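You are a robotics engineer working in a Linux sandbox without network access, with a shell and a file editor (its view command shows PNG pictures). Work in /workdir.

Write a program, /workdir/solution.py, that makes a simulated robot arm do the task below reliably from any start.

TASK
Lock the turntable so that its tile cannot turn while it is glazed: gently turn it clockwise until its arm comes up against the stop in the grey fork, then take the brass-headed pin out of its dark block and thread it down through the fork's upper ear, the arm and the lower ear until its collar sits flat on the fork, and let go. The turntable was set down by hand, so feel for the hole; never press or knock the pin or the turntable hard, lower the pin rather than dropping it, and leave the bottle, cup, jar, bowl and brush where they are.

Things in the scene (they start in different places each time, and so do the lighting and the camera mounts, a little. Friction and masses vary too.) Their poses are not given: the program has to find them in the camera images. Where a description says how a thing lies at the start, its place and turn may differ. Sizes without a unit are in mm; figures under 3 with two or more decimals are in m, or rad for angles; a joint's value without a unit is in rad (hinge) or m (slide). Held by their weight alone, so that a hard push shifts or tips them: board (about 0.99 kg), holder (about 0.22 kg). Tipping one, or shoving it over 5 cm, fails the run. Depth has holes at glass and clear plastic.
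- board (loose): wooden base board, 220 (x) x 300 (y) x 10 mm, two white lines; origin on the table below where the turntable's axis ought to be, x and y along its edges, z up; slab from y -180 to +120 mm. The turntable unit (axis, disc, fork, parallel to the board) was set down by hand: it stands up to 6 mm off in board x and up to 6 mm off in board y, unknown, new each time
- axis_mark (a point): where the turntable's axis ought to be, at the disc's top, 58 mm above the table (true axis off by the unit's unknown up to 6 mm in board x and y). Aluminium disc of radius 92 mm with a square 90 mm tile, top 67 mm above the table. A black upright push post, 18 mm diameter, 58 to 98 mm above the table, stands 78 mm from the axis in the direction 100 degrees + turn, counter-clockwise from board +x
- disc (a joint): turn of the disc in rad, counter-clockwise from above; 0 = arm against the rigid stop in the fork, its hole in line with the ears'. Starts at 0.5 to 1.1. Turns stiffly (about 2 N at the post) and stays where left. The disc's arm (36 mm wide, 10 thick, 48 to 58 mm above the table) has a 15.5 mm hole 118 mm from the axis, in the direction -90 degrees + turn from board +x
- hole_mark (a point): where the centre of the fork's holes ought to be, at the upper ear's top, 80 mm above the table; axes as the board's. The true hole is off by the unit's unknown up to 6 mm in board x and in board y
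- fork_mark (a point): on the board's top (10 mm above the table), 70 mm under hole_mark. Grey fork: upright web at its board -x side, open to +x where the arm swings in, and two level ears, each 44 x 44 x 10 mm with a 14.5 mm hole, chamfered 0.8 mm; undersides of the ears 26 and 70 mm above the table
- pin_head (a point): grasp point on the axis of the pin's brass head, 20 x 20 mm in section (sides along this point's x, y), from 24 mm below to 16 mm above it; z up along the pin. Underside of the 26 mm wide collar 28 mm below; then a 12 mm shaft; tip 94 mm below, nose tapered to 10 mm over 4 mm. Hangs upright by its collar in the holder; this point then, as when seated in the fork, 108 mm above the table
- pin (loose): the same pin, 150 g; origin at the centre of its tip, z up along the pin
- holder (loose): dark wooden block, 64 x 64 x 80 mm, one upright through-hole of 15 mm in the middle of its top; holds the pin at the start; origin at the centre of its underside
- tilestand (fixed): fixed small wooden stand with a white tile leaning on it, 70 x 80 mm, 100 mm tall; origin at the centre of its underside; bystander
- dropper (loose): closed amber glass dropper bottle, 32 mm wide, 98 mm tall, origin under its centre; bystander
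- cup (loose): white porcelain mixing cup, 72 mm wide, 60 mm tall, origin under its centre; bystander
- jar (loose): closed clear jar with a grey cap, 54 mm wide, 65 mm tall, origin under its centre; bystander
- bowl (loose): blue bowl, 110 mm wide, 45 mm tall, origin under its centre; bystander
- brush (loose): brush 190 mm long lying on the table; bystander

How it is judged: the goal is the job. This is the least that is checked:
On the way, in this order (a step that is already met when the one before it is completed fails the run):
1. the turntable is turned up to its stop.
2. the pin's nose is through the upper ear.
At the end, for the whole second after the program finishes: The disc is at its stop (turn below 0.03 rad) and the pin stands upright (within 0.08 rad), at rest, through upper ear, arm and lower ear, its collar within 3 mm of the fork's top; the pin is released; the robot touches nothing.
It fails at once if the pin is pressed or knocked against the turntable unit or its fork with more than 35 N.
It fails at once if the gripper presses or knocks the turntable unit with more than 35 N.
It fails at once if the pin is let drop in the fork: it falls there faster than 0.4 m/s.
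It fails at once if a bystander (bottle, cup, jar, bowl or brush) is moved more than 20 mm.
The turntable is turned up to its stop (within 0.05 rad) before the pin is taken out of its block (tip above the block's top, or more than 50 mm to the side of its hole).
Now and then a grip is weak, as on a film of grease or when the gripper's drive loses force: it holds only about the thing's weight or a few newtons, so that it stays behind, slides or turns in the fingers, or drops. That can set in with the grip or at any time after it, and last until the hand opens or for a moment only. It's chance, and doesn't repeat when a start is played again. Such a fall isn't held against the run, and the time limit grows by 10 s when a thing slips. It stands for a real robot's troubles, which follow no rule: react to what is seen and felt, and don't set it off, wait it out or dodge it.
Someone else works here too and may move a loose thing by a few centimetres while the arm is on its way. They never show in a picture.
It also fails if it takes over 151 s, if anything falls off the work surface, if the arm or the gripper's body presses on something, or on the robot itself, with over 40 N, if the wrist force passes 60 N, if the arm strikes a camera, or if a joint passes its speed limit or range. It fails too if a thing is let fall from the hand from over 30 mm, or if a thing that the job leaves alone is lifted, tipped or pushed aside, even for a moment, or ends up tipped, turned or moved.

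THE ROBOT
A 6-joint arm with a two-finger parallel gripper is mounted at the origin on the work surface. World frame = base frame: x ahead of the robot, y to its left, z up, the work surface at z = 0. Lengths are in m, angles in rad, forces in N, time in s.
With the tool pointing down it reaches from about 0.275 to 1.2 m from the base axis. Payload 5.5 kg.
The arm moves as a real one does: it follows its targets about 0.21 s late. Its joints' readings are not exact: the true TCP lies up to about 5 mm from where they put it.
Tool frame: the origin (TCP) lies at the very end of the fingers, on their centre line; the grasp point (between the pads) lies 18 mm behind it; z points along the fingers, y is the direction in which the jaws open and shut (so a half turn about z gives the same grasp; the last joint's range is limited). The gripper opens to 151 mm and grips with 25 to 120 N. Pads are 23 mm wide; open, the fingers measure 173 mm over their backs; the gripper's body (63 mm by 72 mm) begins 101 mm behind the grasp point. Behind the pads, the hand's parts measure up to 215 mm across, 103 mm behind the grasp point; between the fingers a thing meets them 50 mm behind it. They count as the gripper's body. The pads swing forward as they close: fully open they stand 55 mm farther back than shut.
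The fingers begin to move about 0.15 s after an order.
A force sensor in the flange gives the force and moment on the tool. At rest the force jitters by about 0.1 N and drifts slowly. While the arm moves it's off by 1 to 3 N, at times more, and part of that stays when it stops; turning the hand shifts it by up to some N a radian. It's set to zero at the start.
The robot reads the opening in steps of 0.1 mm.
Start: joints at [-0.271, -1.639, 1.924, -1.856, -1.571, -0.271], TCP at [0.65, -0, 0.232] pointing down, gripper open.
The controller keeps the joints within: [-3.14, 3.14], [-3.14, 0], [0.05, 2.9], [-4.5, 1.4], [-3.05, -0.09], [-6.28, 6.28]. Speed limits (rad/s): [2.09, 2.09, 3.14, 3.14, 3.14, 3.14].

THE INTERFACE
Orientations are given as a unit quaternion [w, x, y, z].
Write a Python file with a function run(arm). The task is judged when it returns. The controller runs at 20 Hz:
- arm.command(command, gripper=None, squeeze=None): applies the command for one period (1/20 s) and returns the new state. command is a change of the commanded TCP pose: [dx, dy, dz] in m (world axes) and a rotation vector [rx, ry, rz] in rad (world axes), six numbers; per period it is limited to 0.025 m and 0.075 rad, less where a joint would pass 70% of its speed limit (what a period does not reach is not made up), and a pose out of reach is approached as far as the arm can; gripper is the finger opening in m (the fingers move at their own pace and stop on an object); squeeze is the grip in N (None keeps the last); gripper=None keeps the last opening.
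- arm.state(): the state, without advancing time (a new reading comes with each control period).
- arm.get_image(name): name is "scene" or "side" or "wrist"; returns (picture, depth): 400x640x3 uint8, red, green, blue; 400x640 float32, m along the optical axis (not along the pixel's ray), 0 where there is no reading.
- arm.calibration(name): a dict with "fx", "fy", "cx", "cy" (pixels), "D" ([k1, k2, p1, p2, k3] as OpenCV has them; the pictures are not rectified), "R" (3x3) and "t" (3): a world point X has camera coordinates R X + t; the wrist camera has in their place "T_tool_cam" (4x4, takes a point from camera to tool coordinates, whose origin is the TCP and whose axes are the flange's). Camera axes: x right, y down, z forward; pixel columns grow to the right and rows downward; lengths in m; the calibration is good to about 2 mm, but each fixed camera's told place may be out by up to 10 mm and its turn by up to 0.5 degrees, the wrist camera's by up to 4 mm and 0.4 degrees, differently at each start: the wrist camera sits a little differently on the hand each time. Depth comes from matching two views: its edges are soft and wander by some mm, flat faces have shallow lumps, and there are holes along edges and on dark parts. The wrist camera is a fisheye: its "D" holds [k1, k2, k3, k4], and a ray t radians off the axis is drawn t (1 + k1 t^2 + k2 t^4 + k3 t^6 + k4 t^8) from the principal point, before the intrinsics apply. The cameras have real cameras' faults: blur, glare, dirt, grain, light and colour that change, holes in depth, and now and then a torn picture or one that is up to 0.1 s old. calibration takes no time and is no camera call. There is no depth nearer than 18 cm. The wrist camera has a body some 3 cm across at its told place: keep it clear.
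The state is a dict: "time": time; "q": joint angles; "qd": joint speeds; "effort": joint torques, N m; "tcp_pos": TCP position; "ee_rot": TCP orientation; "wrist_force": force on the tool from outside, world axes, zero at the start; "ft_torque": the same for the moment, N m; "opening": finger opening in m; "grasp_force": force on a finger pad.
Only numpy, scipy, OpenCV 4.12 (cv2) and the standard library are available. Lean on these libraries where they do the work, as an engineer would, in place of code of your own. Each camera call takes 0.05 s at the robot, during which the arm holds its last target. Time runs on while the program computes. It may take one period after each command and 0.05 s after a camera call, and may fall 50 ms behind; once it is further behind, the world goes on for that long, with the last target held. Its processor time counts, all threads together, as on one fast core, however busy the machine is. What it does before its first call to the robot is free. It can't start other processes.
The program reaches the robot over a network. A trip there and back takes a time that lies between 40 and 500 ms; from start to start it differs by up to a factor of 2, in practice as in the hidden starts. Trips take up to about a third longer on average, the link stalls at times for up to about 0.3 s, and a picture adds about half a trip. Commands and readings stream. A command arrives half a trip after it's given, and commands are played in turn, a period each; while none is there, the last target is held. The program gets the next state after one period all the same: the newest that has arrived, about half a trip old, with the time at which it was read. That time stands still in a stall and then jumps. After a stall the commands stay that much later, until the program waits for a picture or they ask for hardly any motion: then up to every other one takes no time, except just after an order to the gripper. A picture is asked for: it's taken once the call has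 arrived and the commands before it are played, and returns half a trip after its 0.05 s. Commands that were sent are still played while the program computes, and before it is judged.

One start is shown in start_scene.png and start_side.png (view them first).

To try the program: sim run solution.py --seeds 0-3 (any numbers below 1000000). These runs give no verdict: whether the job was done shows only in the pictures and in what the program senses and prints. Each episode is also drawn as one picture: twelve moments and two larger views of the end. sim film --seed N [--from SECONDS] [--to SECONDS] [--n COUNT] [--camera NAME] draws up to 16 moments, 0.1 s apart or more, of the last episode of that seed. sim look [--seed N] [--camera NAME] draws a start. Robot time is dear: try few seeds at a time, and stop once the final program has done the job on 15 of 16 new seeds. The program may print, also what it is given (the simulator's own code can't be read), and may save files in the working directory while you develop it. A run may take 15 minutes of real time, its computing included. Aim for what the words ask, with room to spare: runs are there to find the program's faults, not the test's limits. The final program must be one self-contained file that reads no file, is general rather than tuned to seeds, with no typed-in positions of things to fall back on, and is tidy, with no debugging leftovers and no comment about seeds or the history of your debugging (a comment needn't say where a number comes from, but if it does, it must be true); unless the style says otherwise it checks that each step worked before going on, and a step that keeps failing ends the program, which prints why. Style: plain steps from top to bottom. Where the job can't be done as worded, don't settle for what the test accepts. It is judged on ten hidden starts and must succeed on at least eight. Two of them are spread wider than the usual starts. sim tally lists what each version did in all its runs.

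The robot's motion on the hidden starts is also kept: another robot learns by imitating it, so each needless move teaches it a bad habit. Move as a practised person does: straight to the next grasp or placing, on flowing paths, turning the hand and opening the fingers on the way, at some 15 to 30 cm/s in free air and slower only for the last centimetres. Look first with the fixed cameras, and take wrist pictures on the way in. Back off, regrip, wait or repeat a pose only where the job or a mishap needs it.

View /workdir/start_scene.png

View /workdir/start_side.png

```bash
cd /workdir; ls -la; sim --help; sim run --help; sim look --help; sim film --help; nproc; python3 -c "import cv2,scipy,numpy;print(cv2.__version__,scipy.__version__,numpy.__version__)"; python3 -c "import matplotlib"
```

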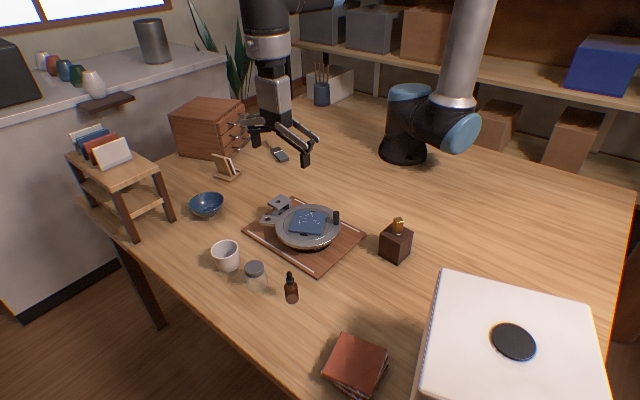

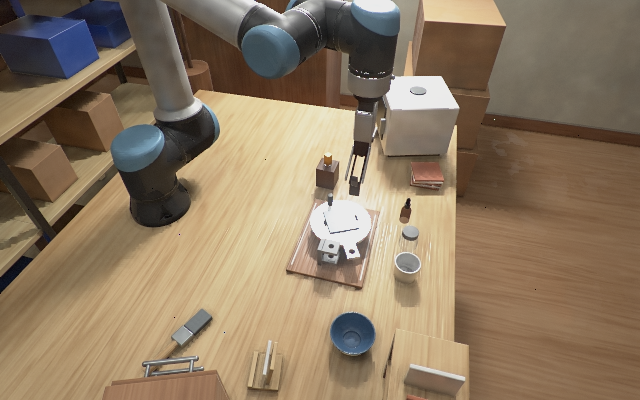

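```text
total 704
drwxr-xr-x  3 agent agent   4096 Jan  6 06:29 .
drwxr-xr-x 23 root  root    4096 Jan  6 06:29 ..
drwxr-xr-x  2 agent agent   4096 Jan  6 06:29 pics
-rw-r--r--  1 agent agent 353814 Jan  1  1970 start_scene.png
-rw-r--r--  1 agent agent 351419 Jan  1  1970 start_side.png
usage: sim [-h] {run,look,film,tally} ...

positional arguments:
  {run,look,film,tally}

options:
  -h, --help            show this help message and exit
usage: sim run [-h] [--seeds SEEDS] [--film] program

positional arguments:
  program

options:
  -h, --help     show this help message and exit
  --seeds SEEDS
  --film
usage: sim look [-h] [--seed SEED] [--camera CAMERA]

options:
  -h, --help       show this help message and exit
  --seed SEED
  --camera CAMERA
usage: sim film [-h] [--seed SEED] [--from START] [--to STOP] [--n N]
                [--camera CAMERA]

options:
  -h, --help       show this help message and exit
  --seed SEED
  --from START
  --to STOP
  --n N
  --camera CAMERA
4
4.12.0 1.16.1 2.3.5
Traceback (most recent call last):
  File "<string>", line 1, in <module>
    import matplotlib
ModuleNotFoundError: No module named 'matplotlib'
```

```bash
cd /workdir; mkdir -p data; cat > probe.py <<'E'
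import numpy as np, pickle, time, os
def run(arm):
    d={'state':arm.state()}
    for n in ('scene','side','wrist'):
        d[n]=arm.get_image(n); d['cal_'+n]=arm.calibration(n)
        print(n,arm.state()['time'])
    k=len([f for f in os.listdir('data') if f.startswith('start')])
    pickle.dump(d,open('data/start_%s.pkl'%time.time_ns(),'wb'))
    print(d['state']); print(d['cal_wrist']); print(d['cal_scene']);print(d['cal_side'])
E
sim run probe.py --seeds 0; ls -la data pics; sim look --seed 1; sim look --seed 1 --camera wrist
```

```text
seed 0: ran (3.06 s)
  peaks (forces smoothed over 0.04 s; joint_speed as a share of its limit): {'wrist_N': 0.03, 'joint_speed': 0.0}
  printed:
    scene 0.3917
    side 0.9583
    wrist 1.55
    {'time': 0.0, 'q': array([-0.27100252, -1.63870127,  1.92420484, -1.85629917, -1.57079902,
           -0.27100657]), 'qd': array([ 0.00046456, -0.00027522, -0.00113082, -0.0005499 , -0.00098606,
            0.00030589]), 'effort': array([ 3.11831862e-02, -4.03109724e+01, -4.71141515e+01, -4.55022981e+00,
            1.31386506e-03,  1.43888360e-02]), 'tcp_pos': array([ 6.50013159e-01, -8.27763656e-06,  2.32008337e-01]), 'ee_rot': array([ 1.20235863e-06,  1.00000000e+00,  2.02623142e-06, -7.11935720e-07]), 'wrist_force': array([0., 0., 0.]), 'ft_torque': array([-3.61136903e-05, -5.08131160e-04,  3.07373823e-04]), 'grasp_force': 0.0, 'opening': 0.1508}
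    {'fx': 419.3, 'fy': 419.0, 'cx': 319.5, 'cy': 199.5, 'D': array([-0.012,  0.   ,  0.   ,  0.   ]), 'T_tool_cam': array([[ 0.00113226, -0.95116365, -0.30868501,  0.08194076],
           [ 0.99999812,  0.00156256, -0.00114678,  0.0019784 ],
           [ 0.00157311, -0.30868313,  0.95116363, -0.22282983],
           [ 0.        ,  0.        ,  0.        ,  1.        ]])}
    {'fx': 360.09444444444443, 'fy': 359.6388888888889, 'cx': 323.3777777777778, 'cy': 199.73888888888888, 'D': array([-0.0562 ,  0.06441,  0.0006 ,  0.00081, -0.02084]), 'R': array([[-0.63583522,  0.77174329,  0.01121889],
           [ 0.47987857,  0.4066704 , -0.77739034],
           [-0.60450817, -0.48890846, -0.62891843]]), 't': array([ 0.2994349 , -0.20689368,  1.4201355 ])}
    {'fx': 386.4222222222222, 'fy': 386.5611111111111, 'cx': 321.1, 'cy': 199.57777777777778, 'D': array([ 8.700e-03, -5.664e-02, -3.500e-04,  8.000e-05,  3.764e-02]), 'R': array([[ 0.97131835,  0.23774552,  0.00421004],
           [ 0.1726971 , -0.69316872, -0.69978057],
           [-0.16345143,  0.68043677, -0.71434546]]), 't': array([-0.53570421, -0.00873563,  1.26569507])}
1 run
data:
total 5260
drwxr-xr-x 2 agent agent    4096 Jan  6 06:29 .
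drwxr-xr-x 4 agent agent    4096 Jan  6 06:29 ..
-rw-r--r-- 1 agent agent 5377996 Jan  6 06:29 start_1799216995610051566.pkl

pics:
total 8
drwxr-xr-x 2 agent agent 4096 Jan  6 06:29 .
drwxr-xr-x 4 agent agent 4096 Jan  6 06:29 ..
picture: /workdir/pics/look_1.png
picture: /workdir/pics/look_2.png
```

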